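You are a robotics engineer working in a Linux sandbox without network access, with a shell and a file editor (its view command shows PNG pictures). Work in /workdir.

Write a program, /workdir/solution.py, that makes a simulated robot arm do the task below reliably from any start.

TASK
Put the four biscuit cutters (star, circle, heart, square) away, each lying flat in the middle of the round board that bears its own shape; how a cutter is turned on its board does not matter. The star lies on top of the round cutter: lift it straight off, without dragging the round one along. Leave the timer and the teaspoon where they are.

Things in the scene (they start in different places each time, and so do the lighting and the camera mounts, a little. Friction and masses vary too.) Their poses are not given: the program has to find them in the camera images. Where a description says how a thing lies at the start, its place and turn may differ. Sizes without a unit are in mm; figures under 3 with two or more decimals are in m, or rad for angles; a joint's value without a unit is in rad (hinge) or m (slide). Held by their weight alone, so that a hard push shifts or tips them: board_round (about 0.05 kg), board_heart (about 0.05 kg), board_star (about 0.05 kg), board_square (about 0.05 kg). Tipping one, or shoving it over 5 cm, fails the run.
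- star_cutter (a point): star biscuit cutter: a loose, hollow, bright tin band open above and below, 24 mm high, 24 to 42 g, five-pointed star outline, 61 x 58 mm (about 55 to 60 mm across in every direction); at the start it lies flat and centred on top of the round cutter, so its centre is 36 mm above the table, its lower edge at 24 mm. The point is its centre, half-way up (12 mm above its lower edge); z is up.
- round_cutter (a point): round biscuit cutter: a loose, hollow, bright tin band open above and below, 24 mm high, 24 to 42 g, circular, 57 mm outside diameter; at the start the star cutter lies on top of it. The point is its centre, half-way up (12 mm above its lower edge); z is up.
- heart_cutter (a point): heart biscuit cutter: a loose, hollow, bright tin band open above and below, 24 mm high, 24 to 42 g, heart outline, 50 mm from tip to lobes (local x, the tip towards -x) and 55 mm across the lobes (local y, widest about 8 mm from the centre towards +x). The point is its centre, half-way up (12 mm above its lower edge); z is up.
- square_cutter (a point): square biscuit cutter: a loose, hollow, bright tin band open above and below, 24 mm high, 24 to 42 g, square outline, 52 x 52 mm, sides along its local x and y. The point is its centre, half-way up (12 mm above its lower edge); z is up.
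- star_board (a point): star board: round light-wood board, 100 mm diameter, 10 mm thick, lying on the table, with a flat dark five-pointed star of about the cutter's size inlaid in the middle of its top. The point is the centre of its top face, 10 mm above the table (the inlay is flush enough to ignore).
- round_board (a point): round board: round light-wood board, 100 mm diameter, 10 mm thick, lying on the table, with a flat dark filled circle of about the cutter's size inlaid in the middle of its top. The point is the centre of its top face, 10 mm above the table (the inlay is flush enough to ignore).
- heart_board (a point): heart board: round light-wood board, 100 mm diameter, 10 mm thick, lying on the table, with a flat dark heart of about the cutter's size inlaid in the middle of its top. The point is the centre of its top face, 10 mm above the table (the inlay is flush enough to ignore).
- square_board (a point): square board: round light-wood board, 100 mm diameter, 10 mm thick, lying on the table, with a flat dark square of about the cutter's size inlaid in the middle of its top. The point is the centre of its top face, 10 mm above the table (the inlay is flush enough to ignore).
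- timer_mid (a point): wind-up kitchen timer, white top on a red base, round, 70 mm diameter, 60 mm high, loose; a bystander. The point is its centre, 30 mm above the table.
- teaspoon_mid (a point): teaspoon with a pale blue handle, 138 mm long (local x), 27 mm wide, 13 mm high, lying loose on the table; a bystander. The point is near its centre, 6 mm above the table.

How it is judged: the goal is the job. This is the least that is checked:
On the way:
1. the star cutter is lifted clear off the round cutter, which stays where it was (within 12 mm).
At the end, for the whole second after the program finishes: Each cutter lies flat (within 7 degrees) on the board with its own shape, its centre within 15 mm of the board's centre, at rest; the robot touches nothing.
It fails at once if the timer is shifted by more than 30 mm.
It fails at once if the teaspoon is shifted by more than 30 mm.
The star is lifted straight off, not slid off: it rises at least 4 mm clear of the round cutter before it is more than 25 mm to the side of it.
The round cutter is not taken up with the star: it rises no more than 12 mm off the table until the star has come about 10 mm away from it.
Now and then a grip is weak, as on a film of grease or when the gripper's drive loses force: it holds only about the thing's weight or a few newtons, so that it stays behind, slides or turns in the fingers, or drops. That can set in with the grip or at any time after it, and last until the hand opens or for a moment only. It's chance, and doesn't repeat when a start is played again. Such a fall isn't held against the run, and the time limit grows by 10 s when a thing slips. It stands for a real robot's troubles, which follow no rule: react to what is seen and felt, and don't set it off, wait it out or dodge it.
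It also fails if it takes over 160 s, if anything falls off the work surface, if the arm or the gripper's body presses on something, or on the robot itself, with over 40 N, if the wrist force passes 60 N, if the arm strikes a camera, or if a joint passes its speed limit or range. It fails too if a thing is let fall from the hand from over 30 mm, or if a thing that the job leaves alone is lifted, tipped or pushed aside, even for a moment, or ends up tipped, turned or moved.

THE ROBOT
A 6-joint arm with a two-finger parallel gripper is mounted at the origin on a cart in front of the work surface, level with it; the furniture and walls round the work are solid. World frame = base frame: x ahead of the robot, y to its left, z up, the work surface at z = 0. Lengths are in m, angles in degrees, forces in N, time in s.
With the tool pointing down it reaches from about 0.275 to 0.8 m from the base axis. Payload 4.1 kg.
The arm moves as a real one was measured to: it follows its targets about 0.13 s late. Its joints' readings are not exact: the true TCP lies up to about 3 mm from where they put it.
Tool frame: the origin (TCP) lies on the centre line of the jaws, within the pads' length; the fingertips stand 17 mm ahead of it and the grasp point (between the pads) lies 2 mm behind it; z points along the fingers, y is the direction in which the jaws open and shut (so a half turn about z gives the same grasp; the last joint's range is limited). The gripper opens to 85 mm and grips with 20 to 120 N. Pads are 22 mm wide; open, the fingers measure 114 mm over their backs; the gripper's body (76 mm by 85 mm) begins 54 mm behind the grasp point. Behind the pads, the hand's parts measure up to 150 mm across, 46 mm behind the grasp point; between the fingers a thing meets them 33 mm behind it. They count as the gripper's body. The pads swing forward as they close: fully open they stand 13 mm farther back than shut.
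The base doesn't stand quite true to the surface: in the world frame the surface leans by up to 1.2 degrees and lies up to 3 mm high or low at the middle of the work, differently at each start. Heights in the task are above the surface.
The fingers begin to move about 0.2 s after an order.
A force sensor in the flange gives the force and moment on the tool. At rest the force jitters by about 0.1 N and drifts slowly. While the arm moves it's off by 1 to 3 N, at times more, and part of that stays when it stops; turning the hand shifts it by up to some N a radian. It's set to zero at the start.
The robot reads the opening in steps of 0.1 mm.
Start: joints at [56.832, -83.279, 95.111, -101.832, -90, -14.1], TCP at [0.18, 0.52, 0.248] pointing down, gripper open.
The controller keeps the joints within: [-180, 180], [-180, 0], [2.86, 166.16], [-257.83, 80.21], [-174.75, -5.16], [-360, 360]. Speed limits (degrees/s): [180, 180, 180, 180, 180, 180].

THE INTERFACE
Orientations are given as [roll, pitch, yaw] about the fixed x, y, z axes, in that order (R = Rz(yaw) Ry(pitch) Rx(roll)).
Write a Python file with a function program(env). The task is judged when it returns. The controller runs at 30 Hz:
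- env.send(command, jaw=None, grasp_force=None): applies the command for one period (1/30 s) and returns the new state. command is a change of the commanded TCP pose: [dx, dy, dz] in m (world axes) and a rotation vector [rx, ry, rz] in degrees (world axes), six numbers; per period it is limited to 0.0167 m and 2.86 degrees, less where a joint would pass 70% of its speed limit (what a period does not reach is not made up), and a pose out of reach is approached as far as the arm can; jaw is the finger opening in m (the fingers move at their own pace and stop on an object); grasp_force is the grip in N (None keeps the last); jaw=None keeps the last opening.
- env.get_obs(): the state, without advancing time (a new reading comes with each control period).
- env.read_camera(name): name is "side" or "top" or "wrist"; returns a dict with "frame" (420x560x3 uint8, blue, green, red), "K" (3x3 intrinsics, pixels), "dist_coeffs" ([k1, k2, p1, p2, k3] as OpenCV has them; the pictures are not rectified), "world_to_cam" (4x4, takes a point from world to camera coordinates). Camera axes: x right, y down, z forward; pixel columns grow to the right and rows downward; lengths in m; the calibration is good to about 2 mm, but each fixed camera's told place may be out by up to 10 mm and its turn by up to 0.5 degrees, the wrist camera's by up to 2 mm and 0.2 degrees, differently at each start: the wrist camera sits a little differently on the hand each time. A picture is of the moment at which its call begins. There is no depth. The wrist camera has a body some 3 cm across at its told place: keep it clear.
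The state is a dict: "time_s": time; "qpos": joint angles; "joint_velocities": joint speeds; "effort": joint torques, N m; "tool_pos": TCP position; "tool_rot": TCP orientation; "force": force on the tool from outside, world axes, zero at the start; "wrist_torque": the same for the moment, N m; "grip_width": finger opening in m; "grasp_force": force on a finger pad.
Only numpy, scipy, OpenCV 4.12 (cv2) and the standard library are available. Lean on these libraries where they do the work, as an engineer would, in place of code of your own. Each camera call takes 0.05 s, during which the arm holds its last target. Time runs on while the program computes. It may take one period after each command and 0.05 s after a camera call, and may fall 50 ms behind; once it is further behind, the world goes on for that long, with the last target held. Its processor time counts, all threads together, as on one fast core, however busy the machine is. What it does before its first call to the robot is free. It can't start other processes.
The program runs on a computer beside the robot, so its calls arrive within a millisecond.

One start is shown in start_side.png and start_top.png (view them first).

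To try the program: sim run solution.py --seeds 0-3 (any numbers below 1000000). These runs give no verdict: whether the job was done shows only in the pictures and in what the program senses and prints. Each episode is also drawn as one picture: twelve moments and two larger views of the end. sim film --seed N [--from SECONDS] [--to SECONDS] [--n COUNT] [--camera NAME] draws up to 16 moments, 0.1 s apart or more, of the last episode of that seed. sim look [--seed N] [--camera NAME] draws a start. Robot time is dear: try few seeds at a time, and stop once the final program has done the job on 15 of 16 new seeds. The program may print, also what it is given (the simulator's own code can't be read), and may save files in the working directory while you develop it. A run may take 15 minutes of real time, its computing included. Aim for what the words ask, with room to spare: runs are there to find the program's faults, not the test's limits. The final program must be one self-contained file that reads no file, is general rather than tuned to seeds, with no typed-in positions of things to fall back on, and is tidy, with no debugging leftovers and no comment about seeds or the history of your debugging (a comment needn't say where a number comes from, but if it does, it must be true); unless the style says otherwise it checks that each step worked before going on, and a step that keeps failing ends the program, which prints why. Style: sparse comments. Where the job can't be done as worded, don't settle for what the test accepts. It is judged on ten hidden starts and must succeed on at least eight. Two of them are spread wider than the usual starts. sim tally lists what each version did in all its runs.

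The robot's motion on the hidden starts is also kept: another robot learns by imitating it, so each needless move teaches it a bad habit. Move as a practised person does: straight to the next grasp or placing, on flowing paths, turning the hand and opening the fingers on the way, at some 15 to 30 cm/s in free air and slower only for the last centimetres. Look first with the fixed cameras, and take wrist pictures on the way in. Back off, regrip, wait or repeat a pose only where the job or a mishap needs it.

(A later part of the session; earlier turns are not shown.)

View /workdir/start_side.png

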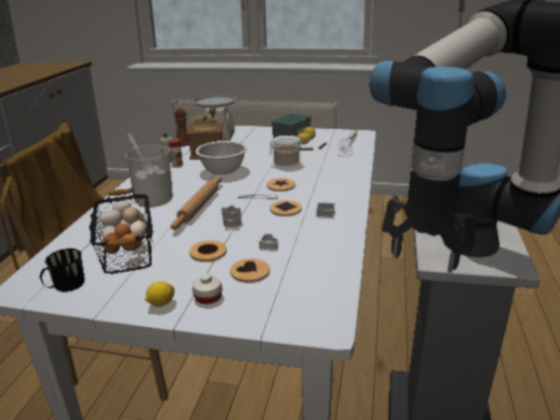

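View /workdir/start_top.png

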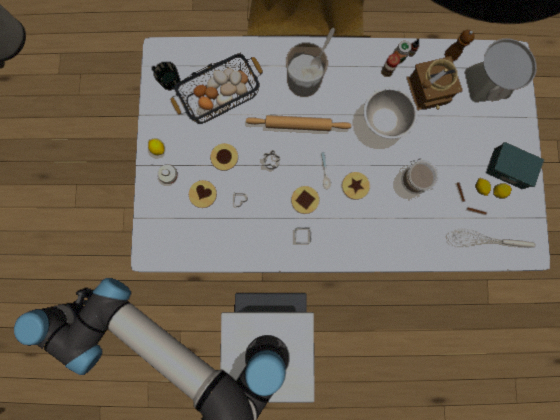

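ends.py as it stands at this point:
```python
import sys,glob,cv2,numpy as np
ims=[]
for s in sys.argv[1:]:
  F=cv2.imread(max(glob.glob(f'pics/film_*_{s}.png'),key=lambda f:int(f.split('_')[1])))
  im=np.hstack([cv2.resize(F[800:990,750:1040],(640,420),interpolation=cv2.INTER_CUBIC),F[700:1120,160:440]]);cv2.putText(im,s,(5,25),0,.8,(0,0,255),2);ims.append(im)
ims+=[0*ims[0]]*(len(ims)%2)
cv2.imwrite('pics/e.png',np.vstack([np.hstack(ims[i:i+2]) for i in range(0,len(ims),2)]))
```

```bash
cd /workdir && grep -v 'DBG(' src.py | diff - solution.py && echo same; md5sum solution.py; sim run solution.py --seeds 3007 2>&1 | tail -30; python3 ends.py 3007
```

```bash
cd /workdir && sed -n 1,620p solution.py
```

```bash
cd /workdir && sed -n '621,$p' solution.py
```

```text
same
5a17d8bde2d74448a135a5f7ab763562  solution.py
seed 3007: ran (27.39 s, 0.36 s of it while the program computed)
  peaks (forces smoothed over 0.04 s; joint_speed as a share of its limit): {'wrist_N': 12.84, 'joint_speed': 0.47}
  printed:
    All four cutters are on their boards.
seed 3007 drawn, picture: /workdir/pics/film_42_3007.png
1 run
```

```text
"""Put four biscuit cutters on the boards that bear their shapes.

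The fixed cameras give the layout; the wrist camera refines each cutter, each
board and the height of the table on the way in, and checks each step.
"""
from collections import deque
from dataclasses import dataclass, field
from itertools import count, permutations, product

import cv2
import numpy as np
from scipy.optimize import linear_sum_assignment
from scipy.spatial.transform import Rotation

cv2.setNumThreads(1)

KINDS = ("star", "round", "heart", "square")
SYMMETRY = {"star": 72, "round": 1, "heart": 360, "square": 90}
BAND = 0.024
BEAD = {"star": 0.001, "round": 0.001, "heart": 0.001, "square": 0.00125}  # half the rim's width in a picture
BOARD_R, BOARD_H = 0.050, 0.010
TIMER_R, TIMER_H = 0.035, 0.060
SPOON_R, SPOON_H = 0.014, 0.013
UP = np.array([0.0, 0.0, 1.0])
FLIP = np.diag([1.0, -1.0, -1.0])

DT = 1 / 30
REACH, WORK_X = 0.79, 0.5
FAST, BRISK, NEAR, SLOW, TOUCH = 0.28, 0.18, 0.13, 0.06, 0.011
TURN_RATE, PITCH_RATE = 70.0, 45.0
LAY_PITCH = -45.0
GRIP_FORCE = 20.0
PAD_OVERLAP = 0.015
JAW_MARGIN, RELEASE_MARGIN = 0.016, 0.012
RIM_SEEN, RIM_SURE = 0.53, 0.59
WOODY = 0.47
FLAT = 6.0
CENTRED = 0.008
TRIES = 6

class GiveUp(Exception):
    pass


class Mishap(Exception):
    pass


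class ContactLost(Exception):
    pass


# ---------------------------------------------------------------- geometry

def polar(r, angle):
    x, y = r * np.cos(angle), r * np.sin(angle)
    return np.stack([x, y, 0 * x], -1)


def circle(r, n):
    return polar(r, np.arange(n) * 2 * np.pi / n)


def rectangle(a, b):
    return np.array([[a, b, 0], [-a, b, 0], [-a, -b, 0], [a, -b, 0]])


def grid(nx, ny, step):
    x, y = np.meshgrid(np.arange(-nx, nx + 1) * step, np.arange(-ny, ny + 1) * step)
    return np.dstack([x, y, 0 * x])


def rot_z(deg):
    return Rotation.from_rotvec(UP * deg, degrees=True).as_matrix()


def hand_frame(yaw, pitch):
    """Axes of the hand with z pointing back up the fingers."""
    return Rotation.from_euler("yz", [pitch, yaw], degrees=True).as_matrix()


def heading(R):
    return np.degrees(np.arctan2(R[1, 0], R[0, 0]))


def lean(R):
    return np.degrees(np.arccos(min(R[2, 2], 1.0)))


def on_side(R):
    return lean(R) > 60


def apart(a, b):
    return np.hypot(a[..., 0] - b[..., 0], a[..., 1] - b[..., 1])


def at_height(point, z):
    return np.array([point[0], point[1], z])


def make_outlines():
    t = np.linspace(0, 2 * np.pi, 720, endpoint=False)
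    along = 13 * np.cos(t) - 5 * np.cos(2 * t) - 2 * np.cos(3 * t) - np.cos(4 * t)
    return {"star": polar(0.0245 + 0.006 * np.cos(5 * t), t),
            "round": polar(0.0275, t),
            "heart": 0.00164 * np.column_stack([along + 0.8, 16 * np.sin(t) ** 3, 0 * t]),
            "square": rectangle(0.0253, 0.0253)}


def rim_points(outline, n=100):
    """Evenly spaced points of an outline, and their outward normals."""
    closed = np.vstack([outline, outline[:1]])
    s = np.r_[0, np.cumsum(np.linalg.norm(np.diff(closed, axis=0), axis=1))]
    at = (np.arange(5 * n) + 0.5) / (5 * n) * s[-1]
    p = np.column_stack([np.interp(at, s, axis) for axis in closed.T])
    normal = np.cross(np.roll(p, -1, 0) - np.roll(p, 1, 0), UP)
    return p[2::5], (normal / np.linalg.norm(normal, axis=1, keepdims=True))[2::5]


OUTLINE = make_outlines()
RIM = {kind: rim_points(OUTLINE[kind]) for kind in KINDS}

# Directions in the cutter's frame that can point down when it stands on its side.
RESTS = {"star": (180,), "round": (0,), "heart": (0, 133, -133), "square": (0,)}

# Direction of the jaws in the cutter's frame, point between the pads, width, drawback.
GRASPS = {
    "star": [(a, polar(0.002, np.radians(a)), 0.057, 0) for a in range(0, 360, 72)],
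    "round": [(a, np.zeros(3), 0.056, 0) for a in range(0, 180, 3)],
    "heart": [(0, np.array([-0.003, 0, 0]), 0.050, 0), (90, np.array([0.005, 0, 0]), 0.055, 0.08)],
    "square": [(0, np.zeros(3), 0.052, 0), (90, np.zeros(3), 0.052, 0)],
}


# ---------------------------------------------------------------- pictures

class View:
    def __init__(self, shot):
        self.bgr = shot["frame"].astype(np.float32)
        self.log = cv2.log(cv2.transform(self.bgr, np.full((1, 3), 1 / 3)) + 10)
        self.smooth = cv2.GaussianBlur(self.log, (3, 3), 0.6)
        self.K, self.dist = np.array(shot["K"], float), np.array(shot["dist_coeffs"], float)
        T = np.array(shot["world_to_cam"], float)
        self.R, self.t = T[:3, :3], T[:3, 3]
        self.eye = -self.R.T @ self.t

    def project(self, points):
        # cv2.projectPoints also works out Jacobians, which is too slow for whole grids.
        q = points @ self.R.T + self.t
        depth = np.maximum(q[..., 2], 1e-3)
        x, y = np.clip(q[..., 0] / depth, -1.2, 1.2), np.clip(q[..., 1] / depth, -1.2, 1.2)
        k1, k2, p1, p2, k3 = self.dist
        r = x * x + y * y
        gain = 1 + r * (k1 + r * (k2 + r * k3))
        u = x * gain + 2 * p1 * x * y + p2 * (r + 2 * x * x)
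        v = y * gain + 2 * p2 * x * y + p1 * (r + 2 * y * y)
        return np.stack([u * self.K[0, 0] + self.K[0, 2], v * self.K[1, 1] + self.K[1, 2]], -1)

    def shows(self, points):
        uv = self.project(points)
        return ((uv > 2) & (uv < np.array(self.log.shape[::-1]) - 3)).all(-1)

    def sample(self, image, points):
        return cv2.remap(image, self.project(points).astype(np.float32), None, cv2.INTER_LINEAR,
                         borderMode=cv2.BORDER_REPLICATE)


def soft(x):
    return x / (np.abs(x) + 0.12)


def warmth(bgr, white):
    b, r = bgr[..., 0] / white[0], bgr[..., 2] / white[2]
    return (r - b) / (r + b + 0.1)


@dataclass
class Palette:
    """The table's colour and the boards' warmth in this light."""
    white: np.ndarray
    wood: float

    def woodiness(self, bgr):
        return warmth(bgr, self.white) / self.wood

    def is_wood(self, bgr):
        return self.woodiness(bgr) > WOODY


# ---------------------------------------------------------------- wrist camera

PROFILE_STEP = 0.00025


@dataclass
class Fit:
    """A cutter's pose: the centre of its upper rim and its axes."""
    quality: float
    pos: np.ndarray
    R: np.ndarray


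def best_fit(fits):
    return max(fits, key=lambda fit: fit.quality)


def edge_strength(along, across):
    """Signed measure, whatever the contrast, of an edge that runs across the direction of along."""
    e = along / (np.hypot(along, across) + 0.012)
    return e * np.abs(e)


def bands(kind, stacked):
    """The lower edges that show: their points, normals and depth below the rim."""
    return [(*RIM[kind], BAND)] + [(*RIM["round"], 2 * BAND)] * stacked


class EdgeMap:
    """Edge strengths by direction in a plane, for trying a set of edges at every place within reach of a centre."""
    STEP, MARGIN = 0.001, 60
    WAYS = circle(1.0, 16)[:, :2].tolist()

    def __init__(self, view, image, centre, reach, plane):
        n = int(reach / self.STEP)
        self.places = centre + grid(n, n, self.STEP) @ plane.T
        self.eye = plane.T @ (view.eye - centre)
        flat = view.sample(image, centre + grid(n + self.MARGIN, n + self.MARGIN, self.STEP) @ plane.T)
        gx, gy = cv2.Sobel(flat, -1, 1, 0, scale=1 / 8), cv2.Sobel(flat, -1, 0, 1, scale=1 / 8)
        if flat.ndim == 3:
            strongest = np.argmax(np.hypot(gx, gy), 2, keepdims=True)
            gx, gy = (np.take_along_axis(g, strongest, 2)[..., 0] for g in (gx, gy))
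        half = [edge_strength(-gx * x - gy * y, gx * y - gy * x) for x, y in self.WAYS[:8]]
        self.darker = half + [-e for e in half]
        self.edges = [np.abs(e) for e in half] * 2

    def rims(self, bead):
        """A rim is brighter than the wall seen below it, and differs from what lies beyond."""
        def beside(image, way, by):
            return cv2.warpAffine(image, np.c_[np.eye(2), -np.multiply(way, by / self.STEP)], image.shape)

        return [(beside(darker, way, bead) + beside(edge, way, -bead)) / 2
                for darker, edge, way in zip(self.darker, self.edges, self.WAYS)]

    def flatten(self, points):
        return points + (self.eye - points) * points[:, 2:] / (points[:, 2:] - self.eye[2])

    def tally(self, maps, points, normals):
        size = len(self.places)
        total = np.zeros((size, size), np.float32)
        cells = np.clip(np.rint(self.flatten(points)[:, :2] / self.STEP).astype(int) + self.MARGIN, 0, 2 * self.MARGIN)
        ways = np.rint(np.arctan2(normals[:, 1], normals[:, 0]) / (2 * np.pi) * len(maps)).astype(int)
        for (i, j), way in zip(cells.tolist(), ways.tolist()):
            total += maps[way][j:j + size, i:i + size]
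        return total / len(points)

    def best(self, score):
        _, quality, _, (i, j) = cv2.minMaxLoc(score)
        return quality, self.places[j, i]


def search_rim(view, kind, centre, reach, plane, turns, stacked):
    """Best match of a cutter's edges over places and turns in a plane."""
    chart = EdgeMap(view, view.smooth, centre, reach, plane)
    rims, found = chart.rims(BEAD[kind]), []
    for turn in range(0, SYMMETRY[kind], 6) if turns is None else turns:
        R = rot_z(turn)
        p, normal = (a[::2] @ R.T for a in RIM[kind])
        score = chart.tally(rims, p, normal * np.sign(((chart.eye - p) * normal).sum(1, keepdims=True)))
        for p, normal, depth in bands(kind, stacked):
            score += 0.5 / (1 + stacked) * chart.tally(chart.edges, p[::2] @ R.T - depth * UP, normal[::2] @ R.T)
        found.append(Fit(*chart.best(score / 1.5), plane @ R))
    return best_fit(found)


def search_standing(view, kind, ground, reach, turns, allowed):
    """Best match of a cutter that stands on its side: both its rims and both its ends have to show."""
    level = 0.03 * UP
    chart = EdgeMap(view, cv2.GaussianBlur(np.log(view.bgr + 15), (3, 3), 0.8), ground + level, reach, np.eye(3))
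    mask, found = allowed(chart.places), []
    for down, turn in product(RESTS[kind], turns):
        R = hand_frame(turn, 90) @ rot_z(-down)
        p, normal = (a @ R.T for a in RIM[kind])
        middle = -p[:, 2].min() * UP - level
        p, axis = p + middle, R[:, 2] * np.sign(R[:, 2] @ chart.eye)
        tangent, facing = np.cross(axis, normal), ((chart.eye - p) * normal).sum(1) > 0
        sideways = chart.flatten(p) @ np.cross(axis, UP)
        curves = [(p + axis * BAND / 2, tangent, 0.35), (p[facing] - axis * BAND / 2, tangent[facing], 0.35)]
        end = np.outer(np.linspace(-0.4, 0.4, 14) * BAND, axis)
        curves += [(p[k] + end, axis, 0.15) for k in (sideways.argmin(), sideways.argmax())]
        score = mask
        for points, along, share in curves:
            along = chart.flatten(points + 0.001 * along) - chart.flatten(points)
            shows = np.linalg.norm(along, axis=1) > 0.0005
            score = score * chart.tally(chart.edges, points[shows], np.cross(along[shows], UP)) ** share
        quality, place = chart.best(score)
        found.append(Fit(quality, place + middle + R[:, 2] * BAND / 2, R))
    return best_fit(found)


def edge_profiles(view, points, normal, axis):
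    """Edge strength along each normal, turned towards the side on which the wall shows."""
    ray = points - view.eye
    normal = normal * -np.sign((normal * ray).sum(1, keepdims=True))
    tangent = np.cross(axis, normal)
    line = points[:, None] + np.arange(-27, 28)[:, None] * PROFILE_STEP * normal[:, None]
    left, right = (view.sample(view.smooth, line + side * 0.0005 * tangent[:, None]) for side in (-1, 1))
    darker = (left + right)[:, :-4] / 2 - (left + right)[:, 4:] / 2
    strength = edge_strength(darker, (left - right)[:, 2:-2])
    # The normal as it bears on the pose: sliding along the line of sight changes nothing.
    bearing = normal - np.outer((normal * ray).sum(1) / (ray @ axis), axis)
    return strength, strength * np.abs(darker) ** 0.4, bearing


def refine_rim(view, kind, start, z_sigma, tilt_sigma=0.005, stacked=False):
    """Gauss-Newton fit of a cutter's edges, held to the starting height and tilt as the sigmas say."""
    shifts, bead = np.arange(-18, 19) * PROFILE_STEP, round(BEAD[kind] / PROFILE_STEP)
    prior = np.diag([10, 10, 1 / z_sigma, 1 / tilt_sigma, 1 / tilt_sigma, 1])
    pos, R = start.pos, start.R

    def part(profile, by):
        return profile[:, 7 + by:44 + by]

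    for window in (0.003, 0.002, 0.0015, 0.001, 0.001):
        back = np.r_[0, 0, start.pos[2] - pos[2], np.cross(R[:, 2], start.R[:, 2])[:2], 0]
        rows, errors, quality = [prior], [prior @ back], 0
        for p, normal, depth in [(*RIM[kind], 0)] + bands(kind, stacked):
            p = (p - depth * UP) @ R.T
            *measures, bearing = edge_profiles(view, pos + p, normal @ R.T, R[:, 2])
            if depth:
                strength, sharp = (np.abs(part(m, 2)) for m in measures)
            else:
                strength, sharp = ((part(m, bead) + np.abs(part(m, -bead))) / 2 for m in measures)
            k = np.argmax(cv2.blur(sharp, (1, 3)) * np.exp(-0.3 * (shifts / window) ** 2), 1)
            share = 0.5 / (1 + stacked) if depth else 1.0
            weight = share * np.maximum(strength[np.arange(len(k)), k], 0) / np.hypot(1, 2 * shifts[k] / window) / 0.0015
            rows.append(np.c_[bearing, np.cross(p, bearing)] * weight[:, None])
            errors.append(shifts[k] * weight)
            quality += share * strength[:, 17:20].max(1).mean() / 1.5
        move = np.linalg.lstsq(np.vstack(rows), np.concatenate(errors), rcond=None)[0]
        pos, R = pos + move[:3], Rotation.from_rotvec(move[3:]).as_matrix() @ R
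    return Fit(quality, pos, R)


def tin_share(view, kind, fit, palette):
    """Share of a fitted cutter's wall that is grey, as neither a board nor its inlay is."""
    wall = fit.pos + (RIM[kind][0] - np.array([0.3, 0.5, 0.7])[:, None, None] * BAND * UP) @ fit.R.T
    return 1 - np.mean(palette.is_wood(view.sample(view.bgr, wall)))


def fit_board(view, guess, z_sigma, palette, reach):
    """Centre of a board's top face and the uncertainty of its height, or None if too little shows."""
    step = 0.002
    n = int(reach / step)
    wood = palette.is_wood(view.sample(view.bgr, guess + grid(n + 32, n + 32, step)))
    r = np.linalg.norm(grid(32, 32, step), axis=2)
    ring = (r < BOARD_R) * (0.3 + (r > 0.042)) - 3 * ((r > 0.054) & (r < 0.063))
    i, j = cv2.minMaxLoc(cv2.matchTemplate(wood.astype(np.float32), ring.astype(np.float32), cv2.TM_CCORR))[3]
    pos = guess + [(i - n) * step, (j - n) * step, 0]
    normal, offsets = circle(1.0, 120), np.arange(-28, 29) * 0.00025
    depth = (view.R @ pos + view.t)[2]
    # The colour edge shows a little inside the true one.
    radius = BOARD_R - 0.0006 - 1.1 * depth / view.K[0, 0]
    for scale in (0.003, 0.001, 0.0005):
        edge = pos + radius * normal
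        edge -= np.outer(((edge - view.eye) * normal).sum(1) < 0, BOARD_H * UP)
        profile = view.sample(view.bgr, edge[:, None] + offsets[:, None] * normal[:, None])
        tint = palette.woodiness(profile)
        inner, outer = tint[:, :6].mean(1), tint[:, -6:].mean(1)
        ok = (inner > WOODY) & (outer < 0.8 * WOODY) & (inner - outer > 0.3) & view.shows(edge + offsets[-1] * normal)
        ok &= profile[:, -16:].mean(2).min(1) > 0.2 * palette.white.mean()
        if ok.sum() < 24:
            return None
        error = offsets[::-1][np.argmax(tint[:, ::-1] > (outer + 0.4 * (inner - outer))[:, None], 1)][ok]
        ray = edge - view.eye
        J = np.c_[normal[:, :2], -(ray * normal).sum(1) / ray[:, 2]][ok]
        weight = np.ones(len(error))
        prior = 0.001 / z_sigma
        for _ in range(4):
            move = np.linalg.lstsq(np.vstack([J * weight[:, None], prior * UP]),
                                   np.r_[error * weight, prior * (guess[2] - pos[2])], rcond=None)[0]
            weight = 1 / (1 + ((error - J @ move) / scale) ** 2)
        pos = pos + move
    J = J[np.abs(error - J @ move) < 0.0007]
    if len(J) < 24 or abs(pos[2] - guess[2]) > 0.02:
        return None
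    return pos, np.hypot(0.001 * np.sqrt(np.linalg.inv(J.T @ J + 1e-3 * np.eye(3))[2, 2]), 0.022 * depth ** 2)


# ---------------------------------------------------------------- fixed cameras

CELL = 0.0025
MAP = np.array([0.55, 0.0, BOARD_H]) + grid(130, 270, CELL)


def disc(radius):
    n = 2 * int(radius / CELL) + 1
    return cv2.getStructuringElement(cv2.MORPH_ELLIPSE, (n, n))


def opened(mask, radius):
    return cv2.morphologyEx(mask.astype(np.uint8), cv2.MORPH_OPEN, disc(radius))


def away_from(points, radius):
    mask = np.ones(MAP.shape[:2], np.uint8)
    for point in points:
        cv2.circle(mask, np.rint(cell(point)).astype(int).tolist(), round(radius / CELL), 0, cv2.FILLED)
    return mask > 0


def cell(points):
    return ((points - MAP[0, 0])[..., :2] / CELL).astype(np.float32)


def peak(score):
    return MAP[np.unravel_index(np.argmax(score), score.shape)].copy()


def stencil(outline, turn, half, thickness=cv2.FILLED):
    size = 2 * half + 1
    canvas = np.zeros((4 * size, 4 * size), np.float32)
    corners = (outline @ rot_z(turn).T)[:, :2] / CELL * 4 + 4 * half + 1.5
    cv2.drawContours(canvas, [np.rint(corners).astype(np.int32)], 0, 1, thickness)
    return cv2.GaussianBlur(cv2.resize(canvas, (size, size), interpolation=cv2.INTER_AREA), (0, 0), 0.8)


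def stencils(outlines, half, thickness):
    return {kind: {turn: stencil(outlines[kind], turn, half, thickness) for turn in range(0, SYMMETRY[kind], 9)}
            for kind in KINDS}


INLAYS = stencils({**OUTLINE, "star": polar(np.tile([0.032, 0.015], 5), np.arange(10) * np.pi / 5)}, 14, cv2.FILLED)
BANDS = stencils(OUTLINE, 16, 6)
BANDS["star"] = {turn: np.maximum(band, BANDS["round"][0]) for turn, band in BANDS["star"].items()}


def best_stencil(patch, turns):
    return max((cv2.matchTemplate(patch, shape, cv2.TM_CCOEFF_NORMED).max(), turn) for turn, shape in turns.items())


class Survey:
    """The layout of the table as the top and side cameras see it."""

    def __init__(self, top, side):
        flat, side_flat = top.sample(top.bgr, MAP), side.sample(side.bgr, MAP)
        self.table = self.find_table(flat)
        self.area = self.table & ~away_from([np.zeros(3)], REACH)
        white, side_white = np.median(flat[self.area], 0), np.median(side_flat[self.area], 0)
        self.first = top.sample(top.log, MAP)
        tint = warmth(flat, white)
        self.boards = self.find_boards(tint > 0.12)
        margins = np.array([board + circle(0.042, 24) for board in self.boards.values()])
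        self.palette = Palette(white, np.median(warmth(top.sample(top.bgr, margins), white)))
        self.off_boards = away_from(self.boards.values(), BOARD_R + 0.006)

        # The boards bring the side camera into line with the top one.
        side_wood = np.pad((warmth(side_flat, side_white) > 0.12) & self.table, 20).astype(np.float32)
        discs = (~away_from(self.boards.values(), BOARD_R)).astype(np.float32)
        i, j = cv2.minMaxLoc(cv2.matchTemplate(side_wood, discs, cv2.TM_CCORR))[3]
        self.side_shift = CELL * np.array([i - 20, j - 20, 0])
        self.timer = self.find_timer(top, side)

        self.free = self.table & self.off_boards & away_from([self.timer], TIMER_R + 0.008)
        raised = warmth(side.sample(side.bgr, MAP + self.side_shift + 0.03 * UP), side_white)
        solid = (cv2.blur(tint, (5, 5)) > 0.028) & (cv2.blur(raised, (5, 5)) > 0.012) & self.free
        solid = opened(solid, 0.018)
        self.clutter = cv2.dilate(solid, disc(0.022)) > 0
        # Clutter is taken to be somewhat taller than it is wide.
        width = 2 * CELL * cv2.distanceTransform(solid, cv2.DIST_L2, 3)
        self.clutter_height = cv2.dilate(np.minimum(1.4 * width, 0.12), np.ones((71, 71)))
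        self.free &= cv2.dilate(opened(self.palette.is_wood(flat) & self.free, 0.005), disc(0.008)) == 0
        self.spoon = self.find_spoon(flat / white, self.thin_dark(self.first))
        self.free &= away_from(self.spoon, 0.018)

    @staticmethod
    def find_table(flat):
        pale = (np.abs(warmth(flat, np.full(3, 150.0))) < 0.09) & (flat.mean(2) > 0.3 * np.percentile(flat, 80))
        outlines = cv2.findContours(opened(pale, 0.01), cv2.RETR_EXTERNAL, cv2.CHAIN_APPROX_SIMPLE)[0]
        hull = cv2.convexHull(max(outlines, key=cv2.contourArea))
        return cv2.erode(cv2.fillConvexPoly(np.zeros(pale.shape, np.uint8), hull, 1), disc(0.01)) > 0

    def find_boards(self, wood):
        r = np.linalg.norm(grid(25, 25, CELL), axis=2)
        ring, around = (r > 0.037) & (r < 0.048), (r > 0.054) & (r < 0.062)
        score = cv2.filter2D(wood.astype(np.float32), -1, ring / ring.sum() - around / around.sum()) * self.area
        places, matches = [], []
        for _ in KINDS:
            if score.max() < 0.4:
                raise GiveUp("cannot see all four boards")
            places.append(peak(cv2.blur(score, (3, 3))))
            score *= away_from(places[-1:], 0.08)
            patch = -cv2.getRectSubPix(self.first, r.shape, cell(places[-1]).tolist())
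            patch[r > 0.044] = np.median(patch[ring])
            matches.append([best_stencil(patch[9:-9, 9:-9], INLAYS[kind])[0] for kind in KINDS])
        return {KINDS[k]: places[i] for i, k in zip(*linear_sum_assignment(matches, maximize=True))}

    def find_timer(self, top, side):
        b, g, r = cv2.split(side.bgr)
        red = np.clip((r - g - 1.5 * np.abs(g - b)) / (r + g + 40), 0, 0.15)
        for board in self.boards.values():
            inlay = side.project(board + self.side_shift + circle(0.034, 12))
            cv2.fillConvexPoly(red, np.rint(inlay).astype(np.int32), 0)
        towards = side.eye - MAP.mean((0, 1))
        front = polar(TIMER_R, np.arctan2(towards[1], towards[0]) + np.linspace(-1.3, 1.3, 20))
        kernel = np.zeros((41, 41), np.float32)
        cv2.polylines(kernel, [np.rint(front[:, :2] / CELL + 20).astype(np.int32)], False, 1, 7)
        rough = peak(cv2.filter2D(side.sample(red, MAP + self.side_shift), -1, kernel) * self.area)
        near = rough + 0.02 * UP + grid(8, 8, 0.002).reshape(-1, 1, 3)
        edge = top.sample(top.log, near + circle(0.038, 32)) - top.sample(top.log, near + circle(0.031, 32))
        return near[np.argmax(np.abs(soft(edge)).mean(1)), 0]

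    def find_spoon(self, flat, dark):
        """Points along the spoon, from its blue handle to its bowl."""
        blue = np.maximum((flat[..., 0] + flat[..., 1] - 2 * flat[..., 2]) / flat.sum(2), 0) * (self.free & self.area)
        handles = []
        for turn in range(0, 180, 12):
            thin, wide = (stencil(rectangle(0.028, half), turn, 14) for half in (0.003, 0.014))
            score = cv2.filter2D(blue.astype(np.float32), -1, thin / thin.sum() - wide / wide.sum())
            handles.append((score.max(), turn, peak(score)))
        _, turn, handle = max(handles, key=lambda h: h[0])
        ways = polar(1.0, np.radians(turn + np.r_[-12:13:3, 168:193:3]))
        lines = handle + ways[:, None] * np.linspace(-0.028, 0.096, 12)[:, None]
        seen = cv2.remap(cv2.blur(np.minimum(dark, 0.15), (3, 3)), cell(lines), None, cv2.INTER_LINEAR)
        return lines[np.argmax(seen.mean(1))]

    def thin_dark(self, flat):
        return cv2.morphologyEx(flat, cv2.MORPH_BLACKHAT, disc(0.02)) * self.free

    def find_cutters(self, top, side, kinds, taken=()):
        """Likeliest place and turn of each kind, away from the places that are taken."""
        flat = top.sample(top.log, MAP)
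        change = np.abs(flat - self.first)
        dark = self.thin_dark(flat) + change * ~self.off_boards
        cells = grid(14, 14, CELL)
        r, angle = np.linalg.norm(cells, axis=2), np.arctan2(cells[..., 1], cells[..., 0])
        sectors = [(r > 0.010) & (r < 0.034) & (np.cos(angle - a) > 0.8) for a in np.arange(6) * np.pi / 3]
        marks = soft(np.maximum(dark - 0.025, 0))
        all_round = np.exp(np.mean([np.log(cv2.filter2D(marks, -1, s / s.sum()) + 0.005) for s in sectors], 0))
        side_dark = soft(cv2.morphologyEx(side.log, cv2.MORPH_BLACKHAT, np.ones((45, 45))))
        standing = cv2.blur(side.sample(side_dark, MAP + self.side_shift + 0.008 * UP), (17, 17))
        score = all_round * (standing + 0.1) * (1 - 0.7 * self.clutter) * (1 + 2 * soft(cv2.blur(change, (15, 15))))
        score *= self.area & away_from(taken, 0.04)
        places, strengths, matches = [], [], []
        for _ in range(len(kinds) + 4):
            places.append(peak(score))
            strengths.append(score.max())
            score *= away_from(places[-1:], 0.06)
            patch = cv2.getRectSubPix(dark, (41, 41), cell(places[-1]).tolist())
            matches.append([best_stencil(patch, BANDS[kind]) for kind in kinds])
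        matches = np.array(matches)
        pairs = linear_sum_assignment(matches[..., 0] + np.array(strengths)[:, None], maximize=True)
        return {kinds[k]: (places[i], matches[i, k, 1]) for i, k in zip(*pairs)}


# ---------------------------------------------------------------- the scene

@dataclass
class Cutter:
    kind: str
    pos: np.ndarray
    R: np.ndarray
    state: str = "surveyed"  # then "seen", "lost" or "placed"
    mishaps: list = field(default_factory=list)


class Scene:
    """Where things are, in the frame in which the wrist camera finds them."""

    def __init__(self, survey, cutters):
        self.survey = survey
        self.shift = np.zeros(3)
        self.sightings = {kind: [] for kind in KINDS}
        self.star_untouched = True
        self.fit_table()
        self.cutters = {}
        for kind in KINDS:
            place, turn = cutters["star" if kind == "round" else kind]
            self.cutters[kind] = Cutter(kind, at_height(place, BAND * (1 + (kind == "star"))), rot_z(turn))
        edges = cv2.morphologyEx(survey.clutter.astype(np.uint8), cv2.MORPH_GRADIENT, np.ones((2, 2)))
        self.clutter, self.clutter_height = MAP[edges > 0][::3], survey.clutter_height[edges > 0][::3]

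    def fit_table(self):
        """Fit the table's plane to the boards seen so far, held loosely to z = 0."""
        x, y, z, sigma = np.reshape([[*pos, sigma] for seen in self.sightings.values() for pos, sigma in seen], (-1, 4)).T
        A = np.vstack([np.c_[x - WORK_X, y, np.ones(len(x))] / sigma[:, None], np.diag(1 / np.array([0.012, 0.012, 0.003]))])
        self.plane_cov = np.linalg.inv(A.T @ A)
        self.plane = self.plane_cov @ A.T @ np.r_[(z - BOARD_H) / sigma, 0, 0, 0]

    def table_z(self, point):
        return (point[..., :2] - [WORK_X, 0]) @ self.plane[:2] + self.plane[2]

    def table_sigma(self, point):
        row = np.array([point[0] - WORK_X, point[1], 1])
        return np.sqrt(row @ self.plane_cov @ row + 0.0015 ** 2)

    def add_board(self, kind, pos, sigma):
        self.sightings[kind].append((pos, sigma))
        self.fit_table()
        self.realign(np.mean([self.board(k) - self.survey.boards[k] for k in KINDS if self.sightings[k]], 0))

    def realign(self, shift):
        """Set how far the top camera's places lie from the wrist camera's."""
        shift = at_height(shift, 0)
        for cutter in self.cutters.values():
            if cutter.state == "surveyed":
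                cutter.pos = cutter.pos + shift - self.shift
        self.shift = shift

    def board(self, kind):
        if self.sightings[kind]:
            places, sigmas = zip(*self.sightings[kind])
            place = np.average(places, 0, np.array(sigmas) ** -4)
        else:
            place = self.survey.boards[kind] + self.shift
        return at_height(place, self.table_z(place) + BOARD_H)

    def stacked(self, cutter):
        """Whether this is the star, still on the round cutter as it began."""
        return cutter.kind == "star" and self.star_untouched
```

```text

    def record(self, cutter, fit):
        cutter.pos, cutter.R, cutter.state = fit.pos, fit.R, "seen"
        if self.star_untouched:
            star, under = self.cutters["star"], self.cutters["round"]
            under.pos, under.state = star.pos - BAND * UP, star.state

    def lose(self, cutter, near):
        """Note that a cutter has to be looked for, and that it may have knocked placed ones."""
        cutter.pos, cutter.state = near, "lost"
        for other in self.cutters.values():
            if other.state == "placed" and apart(other.pos, near) < 0.075:
                other.state = "seen"

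    def ground(self, place, margin):
        """Height of the table at a place, or of a board that comes within margin of it."""
        boards = [self.board(kind) for kind in KINDS]
        return max([self.table_z(place)] + [board[2] for board in boards if apart(board, place) < BOARD_R + margin])

    def beneath(self, cutter):
        return [other for other in self.cutters.values()
                if other.state != "lost" and apart(other.pos, cutter.pos) < 0.03 and other.pos[2] < cutter.pos[2] - 0.008]

    def is_home(self, kind, fit):
        board = self.board(kind)
        lying = lean(fit.R) < FLAT and abs(fit.pos[2] - board[2] - BAND) < 0.008
        return bool(self.sightings[kind]) and lying and apart(fit.pos, board) < CENTRED

    def obstacles(self, ignore):
        """Points on the tops of things, and how much each matters."""
        def standing(points, height):
            return np.c_[points[:, :2], self.table_z(points) + height]

        timer = self.survey.timer + self.shift
        parts = [standing(timer + circle(TIMER_R + 0.004, 24), TIMER_H - 0.01),
                 standing(timer + circle(0.018, 8), TIMER_H + 0.006),
                 standing(((self.survey.spoon + self.shift)[:, None] + circle(SPOON_R, 8)).reshape(-1, 3), SPOON_H)]
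        weights = [2.0, 2.0, 2.0]
        for kind, cutter in self.cutters.items():
            parts.append(self.board(kind) + circle(BOARD_R, 32))
            weights.append(0.7)
            if kind not in ignore and cutter.state != "lost":
                exact = cutter.state != "surveyed"
                parts.append(cutter.pos + (RIM[kind][0][::4] @ cutter.R.T if exact else circle(0.034, 24)))
                weights.append(1.0)
        parts.append(standing(self.clutter + self.shift, self.clutter_height))
        weights.append(0.5)
        return np.vstack(parts), np.repeat(weights, [len(part) for part in parts])


# ---------------------------------------------------------------- the arm

def tip_ahead(opening):
    return np.interp(opening, [0, 0.03, 0.055, 0.07, 0.085], [0.017, 0.0162, 0.013, 0.0093, 0.004])


def crowding(obstacles, tip, yaw, opening, pitch=0.0):
    """Cost of how near the hand comes to things with its fingertips at tip; 0 if there is room."""
    points, weights = obstacles
    x, y, z = ((points - tip) @ hand_frame(yaw, pitch)).T
    z = z + 0.004
    half_y = np.interp(z, [0.02, 0.05], [opening / 2 + 0.015, 0.076])
    half_x = np.interp(z, [0.03, 0.04, 0.065, 0.07], [0.011, 0.02, 0.02, 0.04])
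    out_x, out_y = np.abs(x) - half_x, np.abs(y) - half_y
    gap = np.where(out_x < 0, out_y, np.hypot(out_x, np.maximum(out_y, 0)))
    return np.max(weights * (z > 0) * np.clip(1 - gap / 0.02, 0, 2) ** 2)


def clear_height(obstacles, place):
    """Lowest height at which the fingertips, or what they hold, pass over a place however the hand is turned."""
    points = obstacles[0]
    return np.max(points[:, 2] + 0.016 - np.interp(apart(points, place), [0.06, 0.09, 0.11], [0, 0.05, 0.15]))


class Arm:
    """Follows waypoints (position, yaw, speed), rounding the corners; pitch and jaws go their own pace."""
    SMOOTHING = np.convolve(np.ones(6), np.ones(4)) / 24

    def __init__(self, env):
        self.env, self.obs = env, env.get_obs()
        self.command = np.r_[self.obs["tool_pos"], self.obs["tool_rot"][2], 0]
        self.trail = deque([self.command] * len(self.SMOOTHING), len(self.SMOOTHING))
        self.route, self.pitch, self.jaw, self.velocity = [], 0.0, None, np.zeros(3)

    @property
    def pos(self):
        return np.array(self.obs["tool_pos"])

    @property
    def axes(self):
        return Rotation.from_euler("xyz", self.obs["tool_rot"], degrees=True).as_matrix()

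    @property
    def width(self):
        return self.obs["grip_width"]

    @property
    def lead(self):
        return self.trail[-1]

    @property
    def moving(self):
        return bool(self.route) or np.ptp(self.trail, axis=0).max() > 1e-7

    def time_to_go(self):
        poses = [self.lead[:4]] + [np.r_[pos, yaw] for pos, yaw, _ in self.route]
        return sum(self.duration(b - a, speed) for a, b, (_, _, speed) in zip(poses, poses[1:], self.route))

    @staticmethod
    def duration(change, speed):
        return max(np.linalg.norm(change[:3]) / speed, abs(change[3]) / TURN_RATE)

    def tick(self):
        lead, left = self.lead[:4], DT
        while self.route and left > 0:
            pos, yaw, speed = self.route[0]
            change = np.r_[pos, yaw] - lead
            needed = self.duration(change, speed)
            if needed <= left:
                self.route.pop(0)
            lead, left = lead + change * min(1, left / max(needed, 1e-9)), left - needed
        pitch = self.lead[4] + np.clip(self.pitch - self.lead[4], -PITCH_RATE * DT, PITCH_RATE * DT)
        self.trail.append(np.r_[lead, pitch])
        step = self.SMOOTHING @ np.array(self.trail) - self.command
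        step[:3] *= 0.012 / max(np.linalg.norm(step[:3]), 0.012)
        turn = Rotation.from_matrix(hand_frame(*(self.command + step)[3:]) @ hand_frame(*self.command[3:]).T)
        self.command = self.command + step
        before, then = self.pos, self.obs["time_s"]
        self.obs = self.env.send([*step[:3], *turn.as_rotvec(degrees=True)], jaw=self.jaw, grasp_force=GRIP_FORCE)
        self.velocity = (self.pos - before) / max(self.obs["time_s"] - then, DT)
        if not self.moving and np.linalg.norm(self.velocity) < 0.002 and np.linalg.norm(self.pos - self.command[:3]) > 0.01:
            raise GiveUp("the arm cannot get to where it has to go")

    def finish(self):
        while self.moving:
            self.tick()

    def halt(self, z):
        """Give up the route and go to a height at once."""
        self.route = []
        self.trail.extend([np.r_[pose[:2], z, pose[3:]] for pose in self.trail])
        self.tick()

    def close(self):
        self.jaw = 0.0
        for ticks in range(45):
            before = self.width
            self.tick()
            if abs(self.width - before) < 0.0003 and (self.obs["grasp_force"] > GRIP_FORCE / 2 or ticks > 20):
                break

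    def release(self, opening):
        self.jaw = opening
        self.await_opening(opening - RELEASE_MARGIN / 2)

    def await_opening(self, width):
        for _ in range(90):
            if self.width > width:
                return
            self.tick()
        raise GiveUp("the fingers do not open")

    def lower(self, limit, watch=lambda: None):
        """Finish the route, unless something pushes back: then stop there and return True."""
        recent = deque([self.obs["force"][2]], 8)
        while self.moving or self.pos[2] > self.command[2] + 0.001:
            self.tick()
            watch()
            if self.obs["force"][2] - np.median(recent) > limit:
                self.halt(self.pos[2] + 0.0005)
                return True
            recent.append(self.obs["force"][2])
            if not self.moving and abs(self.velocity[2]) < 0.001:
                break
        return False


# ---------------------------------------------------------------- the job

@dataclass
class Grasp:
    pos: np.ndarray
    yaw: float
    width: float


@dataclass
class Hold:
    """A held cutter's pose in the tool frame, and where it would land if it slipped now."""
    width: float
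    offset: np.ndarray
    axes: np.ndarray
    landing: np.ndarray
    felt: bool = True


def grasp_options(cutter):
    """Direction of the jaws, place of the fingertips, width and drawback of each way to take a cutter."""
    if on_side(cutter.R):
        jaws = np.cross(UP, cutter.R[:, 2])
        rim = RIM[cutter.kind][0] @ cutter.R.T
        across = rim @ jaws
        middle = cutter.pos - cutter.R[:, 2] * BAND / 2 + jaws * (across.min() + across.max()) / 2
        tip = middle + (rim[:, 2].max() - 0.042) * UP
        return [(np.degrees(np.arctan2(jaws[1], jaws[0])), tip, np.ptp(across) + 0.002, 0)]
    down = -PAD_OVERLAP * (cutter.R[:, 2] + UP) / 2
    return [(heading(cutter.R) + angle, cutter.pos + cutter.R @ point + down, width, drawback)
            for angle, point, width, drawback in GRASPS[cutter.kind]]


def resting_tcp(kind, hold, hand, board):
    """Where the TCP is when the cutter just touches the board and, let go, comes to lie in its middle."""
    R, rim = hand @ hold.axes, RIM[kind][0]
    depth = rim @ R[2]
    low = rim[depth < depth.min() + 0.0005].mean(0)
    flattened = Rotation.align_vectors([UP], [R[:, 2]])[0].apply(R @ low)
    return board + flattened - R @ (low - BAND * UP) - hand @ hold.offset


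class Job:
    def __init__(self, env):
        self.env, self.arm = env, Arm(env)
        self.home = self.arm.command.copy()
        top, side = self.fixed_views()
        survey = Survey(top, side)
        self.scene = Scene(survey, survey.find_cutters(top, side, ("star", "heart", "square")))
        self.glanced = set()

    def fixed_views(self):
        return View(self.env.read_camera("top")), View(self.env.read_camera("side"))

    def run(self):
        while (cutter := self.next_cutter()) is not None:
            if len(cutter.mishaps) >= TRIES:
                raise GiveUp(f"the {cutter.kind} cutter failed {TRIES} times, last because {cutter.mishaps[-1]}")
            try:
                cutter = self.recover(cutter) if cutter.state == "lost" else self.approach(cutter)
                if self.scene.is_home(cutter.kind, cutter):
                    cutter.state = "placed"
                else:
                    self.pick(cutter)
                    self.place(cutter)
            except Mishap as mishap:
                print(f"{cutter.kind} cutter: {mishap}")
                cutter.mishaps.append(str(mishap))

    def next_cutter(self):
        """The first of the order with the least travel; a cutter that went astray comes first."""
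        cutters = self.scene.cutters
        todo = [kind for kind in KINDS if cutters[kind].state != "placed"]

        def cost(order):
            if "star" in order and "round" in order[:order.index("star")] and self.scene.star_untouched:
                return np.inf
            starts = [self.arm.pos] + [self.scene.board(kind) for kind in order]
            travel = sum(apart(a, cutters[kind].pos) for a, kind in zip(starts, order))
            return travel - 10 * len(cutters[order[0]].mishaps)

        return cutters[min(permutations(todo), key=cost)[0]] if todo else None

    # ---- looking

    def look(self):
        """Take a wrist picture and measure the boards in it."""
        arm, scene = self.arm, self.scene
        arm.obs = self.env.get_obs()
        view = View(self.env.read_camera("wrist"))
        blur = 0.008 * np.linalg.norm(arm.velocity)
        for kind in KINDS:
            guess = scene.board(kind)
            if view.shows(guess + circle(BOARD_R, 12)).sum() >= 7:
                reach = 0.012 if scene.sightings[kind] else 0.034
                found = fit_board(view, guess, 2 * scene.table_sigma(guess), scene.survey.palette, reach)
                if found and found[1] < 0.01:
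                    scene.add_board(kind, found[0], np.hypot(found[1], blur))
        return view

    def glance(self):
        """Measure boards as they first come into the part of the picture that is clear of the fingers."""
        for kind in KINDS:
            x, y, z = self.arm.axes.T @ (self.scene.board(kind) - self.arm.pos)
            in_sight = z < 0.2 and 0.04 - 0.35 * z < x < 0.07 + 0.05 * z and abs(y) < 0.02 + 0.45 * z
            if in_sight and kind not in self.glanced and not self.scene.sightings[kind]:
                self.glanced.add(kind)
                self.look()

    def match(self, view, kind, centre, reach, z_sigma, tilt_sigma=0.005, plane=np.eye(3), turns=None, stacked=False):
        start = search_rim(view, kind, centre, reach, plane, turns, stacked)
        fit = refine_rim(view, kind, start, z_sigma, tilt_sigma, stacked)
        fit.quality *= min(1, tin_share(view, kind, fit, self.scene.survey.palette) / 0.7)
        self.arm.tick()
        return fit

    def identify(self, view, expected):
        """Find out which cutter lies at a surveyed place, and just where."""
        scene, fits = self.scene, {}
        for other in sorted(scene.cutters.values(), key=lambda c: c is not expected):
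            if other.state == "surveyed" and other.kind != "round":
                stacked = scene.stacked(other)
                centre = at_height(expected.pos, scene.table_z(expected.pos) + BAND * (1 + stacked))
                fits[other.kind] = self.match(view, other.kind, centre, 0.04, scene.table_sigma(centre), stacked=stacked)
                if fits[other.kind].quality > RIM_SURE:
                    break
        found = scene.cutters[max(fits, key=lambda kind: fits[kind].quality)]
        if fits[found.kind].quality < RIM_SEEN:
            return None
        if not any(scene.sightings.values()):
            scene.realign(scene.shift + fits[found.kind].pos - expected.pos)
        expected.pos = at_height(found.pos, expected.pos[2])
        scene.record(found, fits[found.kind])
        return found

    def search_lost(self, view, cutter):
        """Look widely for a cutter on the table, on a board or on another cutter: flat, leaning or on its side."""
        scene, kind = self.scene, cutter.kind
        table = at_height(cutter.pos, scene.table_z(cutter.pos))
        others = [other for other in scene.cutters.values() if other.state != "lost"]

        def rims_near(place):
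            return [other.pos[2] for other in others if apart(other.pos, place) < 0.03]

        def match(height, reach, plane=np.eye(3)):
            fit = self.match(view, kind, table + height * UP, reach, 0.01, 0.15, plane)
            if any(abs(fit.pos[2] - z) < 0.01 for z in rims_near(fit.pos)):
                fit.quality = 0
            return fit

        best = best_fit(match(height, 0.06) for height in (BAND, BAND + BOARD_H, 2 * BAND))
        for tilt, height in ((12, 0.03), (25, 0.036), (25, 0.046)):
            if best.quality < RIM_SURE:
                planes = Rotation.from_rotvec(circle(tilt, 8), degrees=True).as_matrix()
                best = best_fit([best] + [match(height, 0.05, plane) for plane in planes])
        if best.quality > RIM_SURE and lean(best.R) < FLAT:
            # Its apparent size is a poor guide to height if it has turned over; what it lies on is a better one.
            supports = [scene.ground(best.pos, -0.005)] + rims_near(best.pos)
            z = min(supports, key=lambda support: abs(support + BAND - best.pos[2])) + BAND
            centre = view.eye + (best.pos - view.eye) * (z - view.eye[2]) / (best.pos[2] - view.eye[2])
            return self.match(view, kind, centre, 0.008, 0.001, 0.15)
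        if best.quality < RIM_SURE:
            best = best_fit([best, self.find_standing(view, kind, table, others)])
        return best

    def find_standing(self, view, kind, table, others):
        scene = self.scene
        keep_out = [(other.pos, 0.035) for other in others] + [(scene.survey.timer + scene.shift, TIMER_R + 0.01)]

        def allowed(places):
            tin = ~scene.survey.palette.is_wood(view.sample(view.bgr, places + 0.015 * UP))
            return np.all([tin] + [apart(places, point) > radius for point, radius in keep_out], 0)

        fits = []
        for ground in (table, table + BOARD_H * UP):
            fit = search_standing(view, kind, ground, 0.06, range(0, 180, 6), allowed)
            middle = fit.pos - fit.R[:, 2] * BAND / 2
            turns = np.degrees(np.arctan2(fit.R[1, 2], fit.R[0, 2])) + np.arange(-12, 13, 2)
            fits.append(search_standing(view, kind, at_height(middle, scene.ground(middle, 0)), 0.012, turns, allowed))
        return best_fit(fits)

    def sight(self, cutter):
        """Take a picture of a cutter; return it, or the one that lies in its place, or None."""
        view, scene = self.look(), self.scene
        if cutter.state == "surveyed":
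            return self.identify(view, cutter)
        if cutter.state == "lost":
            fit = self.search_lost(view, cutter)
        else:
            fit = self.match(view, cutter.kind, cutter.pos, 0.016, 0.0015, stacked=scene.stacked(cutter))
        if fit.quality < (RIM_SURE if cutter.state == "lost" else RIM_SEEN):
            return None
        scene.record(cutter, fit)
        return cutter

    def resurvey(self, cutter):
        """Clear the fixed cameras' view and look with them for a cutter that is not where it was sought."""
        arm, scene = self.arm, self.scene
        arm.route = self.arc(self.home[:3], self.home[3], scene.obstacles([]), 0.02)
        arm.finish()
        taken = [other.pos - scene.shift for other in scene.cutters.values()]
        place, _ = scene.survey.find_cutters(*self.fixed_views(), [cutter.kind], taken)[cutter.kind]
        scene.lose(cutter, place + scene.shift)

    # ---- planning

    def choose_grasp(self, cutter):
        scene, now, options = self.scene, self.arm.lead[3], []
        beneath = scene.beneath(cutter)
        obstacles = scene.obstacles([c.kind for c in [cutter] + beneath])
        for jaws, tip, width, drawback in grasp_options(cutter):
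            turn = (jaws - now) % 180 - 90
            yaw = now + turn - 180 * np.sign(turn) * (abs(now + turn - self.home[3]) > 220)
            cost = drawback + abs(yaw - now) / 250 + crowding(obstacles, tip, yaw, width + JAW_MARGIN)
            options.append((cost, tip, yaw, width))
        _, tip, yaw, width = min(options, key=lambda option: option[0])
        fingers = tip + np.outer([-1, 1], rot_z(yaw)[:, 1] * (width / 2 + 0.008))
        floor = max([scene.ground(finger, 0.012) for finger in fingers] + [other.pos[2] for other in beneath])
        return Grasp(at_height(tip, max(tip[2], floor + 0.003) + tip_ahead(width)), yaw, width)

    def arc(self, end, yaw, obstacles, below, rise=0.0, rise_speed=BRISK, crown=0.0):
        """Waypoints straight up by at least rise, then over everything to end; below is what hangs under the TCP."""
        start, start_yaw = self.arm.lead[:3], self.arm.lead[3]
        share = np.linspace(0, 1, 17)
        path = start + np.outer(share, end - start)
        path[1:-1, :2] *= np.maximum(1, 0.3 / np.linalg.norm(path[1:-1, :2], axis=1))[:, None]
        z = np.array([clear_height(obstacles, p) + below for p in path])
        z[0], z[-1] = max(z[0], start[2] + rise), max(z[-1], end[2])
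        z = np.maximum(z, z[0] + (z[-1] - z[0]) * share + crown * np.sin(np.pi * share))
        for _ in range(150):
            z[1:-1] = np.maximum(z[1:-1], (z[:-2] + z[2:]) / 2)
        return [(at_height(p, height), start_yaw + (yaw - start_yaw) * s, FAST if s else rise_speed)
                for p, height, s in zip(path, z, share)]

    def hover(self, grasp):
        tips = clear_height(self.scene.obstacles([]), grasp.pos)
        return at_height(grasp.pos, tips + tip_ahead(grasp.width + JAW_MARGIN))

    # ---- picking

    def recover(self, cutter):
        """Look down on where a lost cutter should be, from two sides if need be."""
        arm, scene = self.arm, self.scene
        arm.jaw, arm.pitch = 0.085, 0.0
        lookout = at_height(cutter.pos, scene.table_z(cutter.pos) + 0.125)
        for turn in (0, -60 if arm.lead[3] > self.home[3] else 60):
            arm.route = self.arc(lookout, arm.lead[3] + turn, scene.obstacles([]), 0.02, min(0.04, lookout[2] - arm.lead[2]))
            arm.finish()
            if self.sight(cutter):
                return cutter
        self.resurvey(cutter)
        raise Mishap("it is not to be seen there")

    def approach(self, cutter):
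        """Come in over a cutter, hand turned and opened for it, until the wrist camera has it."""
        arm, scene = self.arm, self.scene
        grasp = self.choose_grasp(cutter)
        hover = self.hover(grasp)
        back = at_height(arm.lead[:3] - hover, 0)
        height = 0.055 if cutter.state == "surveyed" else 0.035
        lookout = hover + back * 0.04 / max(np.linalg.norm(back), 0.08) + height * UP
        arm.route = self.arc(lookout, grasp.yaw, scene.obstacles([]), 0.012) + [(hover, grasp.yaw, NEAR)]
        arm.jaw = grasp.width + JAW_MARGIN
        while True:
            arm.tick()
            arrived = not arm.moving
            if apart(arm.pos, hover) > 0.07:
                self.glance()
            elif arrived or apart(arm.pos, hover) < 0.035 and np.linalg.norm(arm.velocity[:2]) < 0.16:
                if (found := self.sight(cutter)) is not None:
                    return found
                if arrived:
                    scene.lose(cutter, cutter.pos)
                    raise Mishap("it is not where it was expected")

    def head_for(self, cutter):
        grasp = self.choose_grasp(cutter)
        self.arm.jaw = grasp.width + JAW_MARGIN
        self.arm.route = [(self.hover(grasp), grasp.yaw, NEAR)]
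        return grasp

    def pick(self, cutter):
        arm, scene = self.arm, self.scene
        grasp, flat = self.head_for(cutter), lean(cutter.R) < FLAT
        if arm.time_to_go() > 0.2 and flat:
            while arm.time_to_go() > 0.15:
                arm.tick()
            fit = refine_rim(self.look(), cutter.kind, cutter, 0.002, stacked=scene.stacked(cutter))
            if fit.quality > RIM_SEEN:
                scene.record(cutter, fit)
                grasp = self.head_for(cutter)
        # Line up before the fingertips pass the rim.
        hover = arm.route[0][0]
        while apart(arm.command, hover) > 0.012 or abs(arm.command[3] - grasp.yaw) > 12:
            arm.tick()
        arm.await_opening(arm.jaw - 0.004)
        arm.route += [(grasp.pos + 0.008 * UP, grasp.yaw, NEAR if flat else SLOW / 2), (grasp.pos, grasp.yaw, SLOW)]
        if arm.lower(8.0):
            scene.lose(cutter, cutter.pos)
            raise Mishap("the fingers met something on the way down")
        if cutter.kind == "star":
            scene.star_untouched = False
        arm.close()
        if abs(arm.width - grasp.width) > (0.009 if flat else 0.016):
            arm.release(grasp.width + JAW_MARGIN)
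            scene.lose(cutter, cutter.pos)
            raise Mishap("the fingers did not close on it")

    # ---- placing

    def feel(self, hold):
        arm = self.arm
        if arm.width < hold.width - 0.014 or hold.felt and arm.obs["grasp_force"] < 0.05:
            raise ContactLost
        hold.landing = arm.pos + 0.12 * arm.velocity

    def see_in_hand(self, kind, hold):
        """Measure how the cutter sits in the fingers, where it may have slid or tipped; False if that is unclear."""
        if on_side(FLIP @ hold.axes):
            return False
        view, tool_pos, tool_axes = self.look(), self.arm.pos, self.arm.axes
        centre, turns = tool_pos + tool_axes @ hold.offset, heading(tool_axes @ hold.axes) + np.arange(-12, 13, 6)
        fit = self.match(view, kind, centre, 0.008, 0.01, 0.1, turns=turns)
        if fit.quality < RIM_SEEN:
            self.arm.halt(self.arm.command[2])
            planes = Rotation.from_rotvec(np.outer([0, -20, 20, -40, 40], tool_axes[:, 1]), degrees=True).as_matrix()
            fit = best_fit(self.match(view, kind, centre - 0.007 * UP, 0.02, 0.01, 0.2, plane) for plane in planes)
        if fit.quality < RIM_SEEN or np.linalg.norm(fit.pos - centre) > 0.022:
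            return False
        hold.offset, hold.axes = tool_axes.T @ (fit.pos - tool_pos), tool_axes.T @ fit.R
        return True

    def placing_yaw(self, kind, hold, pitch):
        obstacles, board, now = self.scene.obstacles([kind]), self.scene.board(kind), self.arm.lead[3]

        def cost(yaw):
            back = hand_frame(yaw, pitch)[:, 2]
            tip = board + (0.02 if pitch else BAND - PAD_OVERLAP) * UP
            stretch = max(abs(np.linalg.norm((board + 0.25 * back)[:2]) - 0.52) - 0.15, 0) if pitch else 0
            return abs(yaw - now) / 250 + 20 * stretch + crowding(obstacles, tip, yaw, hold.width + RELEASE_MARGIN, pitch)

        return min((yaw for yaw in now + np.arange(-180, 181, 5) if abs(yaw - self.home[3]) < 230), key=cost)

    def peek(self, kind, hold):
        """Draw back until the held cutter no longer hides its board."""
        arm, scene = self.arm, self.scene
        for _ in range(2):
            back = arm.lead[:3] - 0.03 * rot_z(arm.lead[3])[:, 0]
            arm.route = self.arc(back, arm.lead[3], scene.obstacles([kind]), BAND + 0.01)
            while arm.moving:
                arm.tick()
                self.feel(hold)
            self.look()
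            if scene.sightings[kind]:
                return
        raise GiveUp(f"the {kind} board is not where it was seen")

    def set_down(self, kind, hold, pitch, rise):
        """Carry the cutter to its board and lower it until it touches."""
        arm, scene = self.arm, self.scene
        yaw = self.placing_yaw(kind, hold, pitch)
        hand = hand_frame(yaw, pitch) @ FLIP
        goal = resting_tcp(kind, hold, hand, scene.board(kind))
        below = goal[2] - scene.board(kind)[2] + (0.01 if pitch else 0)
        arm.route = self.arc(goal + 0.035 * UP, yaw, scene.obstacles([kind]), below, rise, NEAR, 0.006)
        lift = len(arm.route)
        if not pitch:
            arm.route.append((goal + 0.018 * UP, yaw, SLOW))
        while len(arm.route) > 1 or apart(arm.pos, goal) > 0.02 or abs(arm.command[4] - pitch) > 5:
            arm.tick()
            self.feel(hold)
            if len(arm.route) < lift:
                arm.pitch = pitch
            if apart(arm.pos, goal) > 0.07 and not pitch:
                self.glance()

        seen = self.see_in_hand(kind, hold)
        self.feel(hold)
        if not scene.sightings[kind]:
            self.peek(kind, hold)
        goal = resting_tcp(kind, hold, hand, scene.board(kind))
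        lowest = scene.board(kind)[2] + 0.002 + tip_ahead(hold.width)
        arm.route = [(at_height(goal, arm.lead[2]), yaw, NEAR)] if apart(goal, arm.lead) > 0.02 else []
        arm.route += [(at_height(goal, min(goal[2] + 0.015, arm.lead[2])), yaw, SLOW)] if seen else []
        arm.route += [(goal + 0.004 * UP, yaw, SLOW if seen else 2 * TOUCH),
                      (at_height(goal, max(goal[2] - 0.006, lowest)), yaw, TOUCH)]
        arm.lower(2.5, lambda: self.feel(hold))

    def still_held(self, kind, hold):
        """Get clear of a cutter that may have fallen, then feel and look for it."""
        arm = self.arm
        arm.halt(max(arm.command[2], arm.pos[2] + 0.015 * (arm.velocity[2] < -0.005)))
        for _ in range(10):
            if arm.width < hold.width - 0.014:
                return False
            arm.tick()
        hold.felt = arm.obs["grasp_force"] > 0.05
        return hold.felt or self.see_in_hand(kind, hold)

    def place(self, cutter):
        arm, scene, kind = self.arm, self.scene, cutter.kind
        hold = Hold(arm.width, arm.axes.T @ (cutter.pos - arm.pos), arm.axes.T @ cutter.R, arm.pos)
        # One taken on its side is tipped far enough to fall flat when let go.
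        pitch = LAY_PITCH if on_side(cutter.R) else 0.0
        if (hand_frame(0, pitch) @ FLIP @ hold.axes)[2, 2] < 0:
            hold.offset, hold.axes = hold.offset - BAND * hold.axes[:, 2], hold.axes @ FLIP
        for attempt in count():
            try:
                self.set_down(kind, hold, pitch, 0.0 if attempt else 0.034)
                break
            except ContactLost:
                if not self.still_held(kind, hold):
                    scene.lose(cutter, hold.landing)
                    raise Mishap("it slipped from the fingers") from None
                hold.felt &= attempt < 2
        arm.release(hold.width + RELEASE_MARGIN)

        arm.route = [(arm.lead[:3] + (0.06 if pitch else 0.04) * UP, arm.lead[3], BRISK)]
        if pitch:
            arm.finish()
            scene.lose(cutter, scene.board(kind))
            raise Mishap("it stood on its side and had to be tipped over")
        for _ in range(4):
            arm.tick()
        fit = self.match(self.look(), kind, scene.board(kind) + BAND * UP, 0.02, 0.002, 0.1)
        if fit.quality < RIM_SEEN or not scene.is_home(kind, fit):
            scene.lose(cutter, scene.board(kind))
            raise Mishap("it does not lie flat in the middle of its board")
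        cutter.pos, cutter.R, cutter.state = fit.pos, fit.R, "placed"


def program(env):
    job = None
    try:
        job = Job(env)
        job.run()
        print("All four cutters are on their boards.")
    except GiveUp as reason:
        print(f"Stopped: {reason}.")
    if job:
        job.arm.finish()
```

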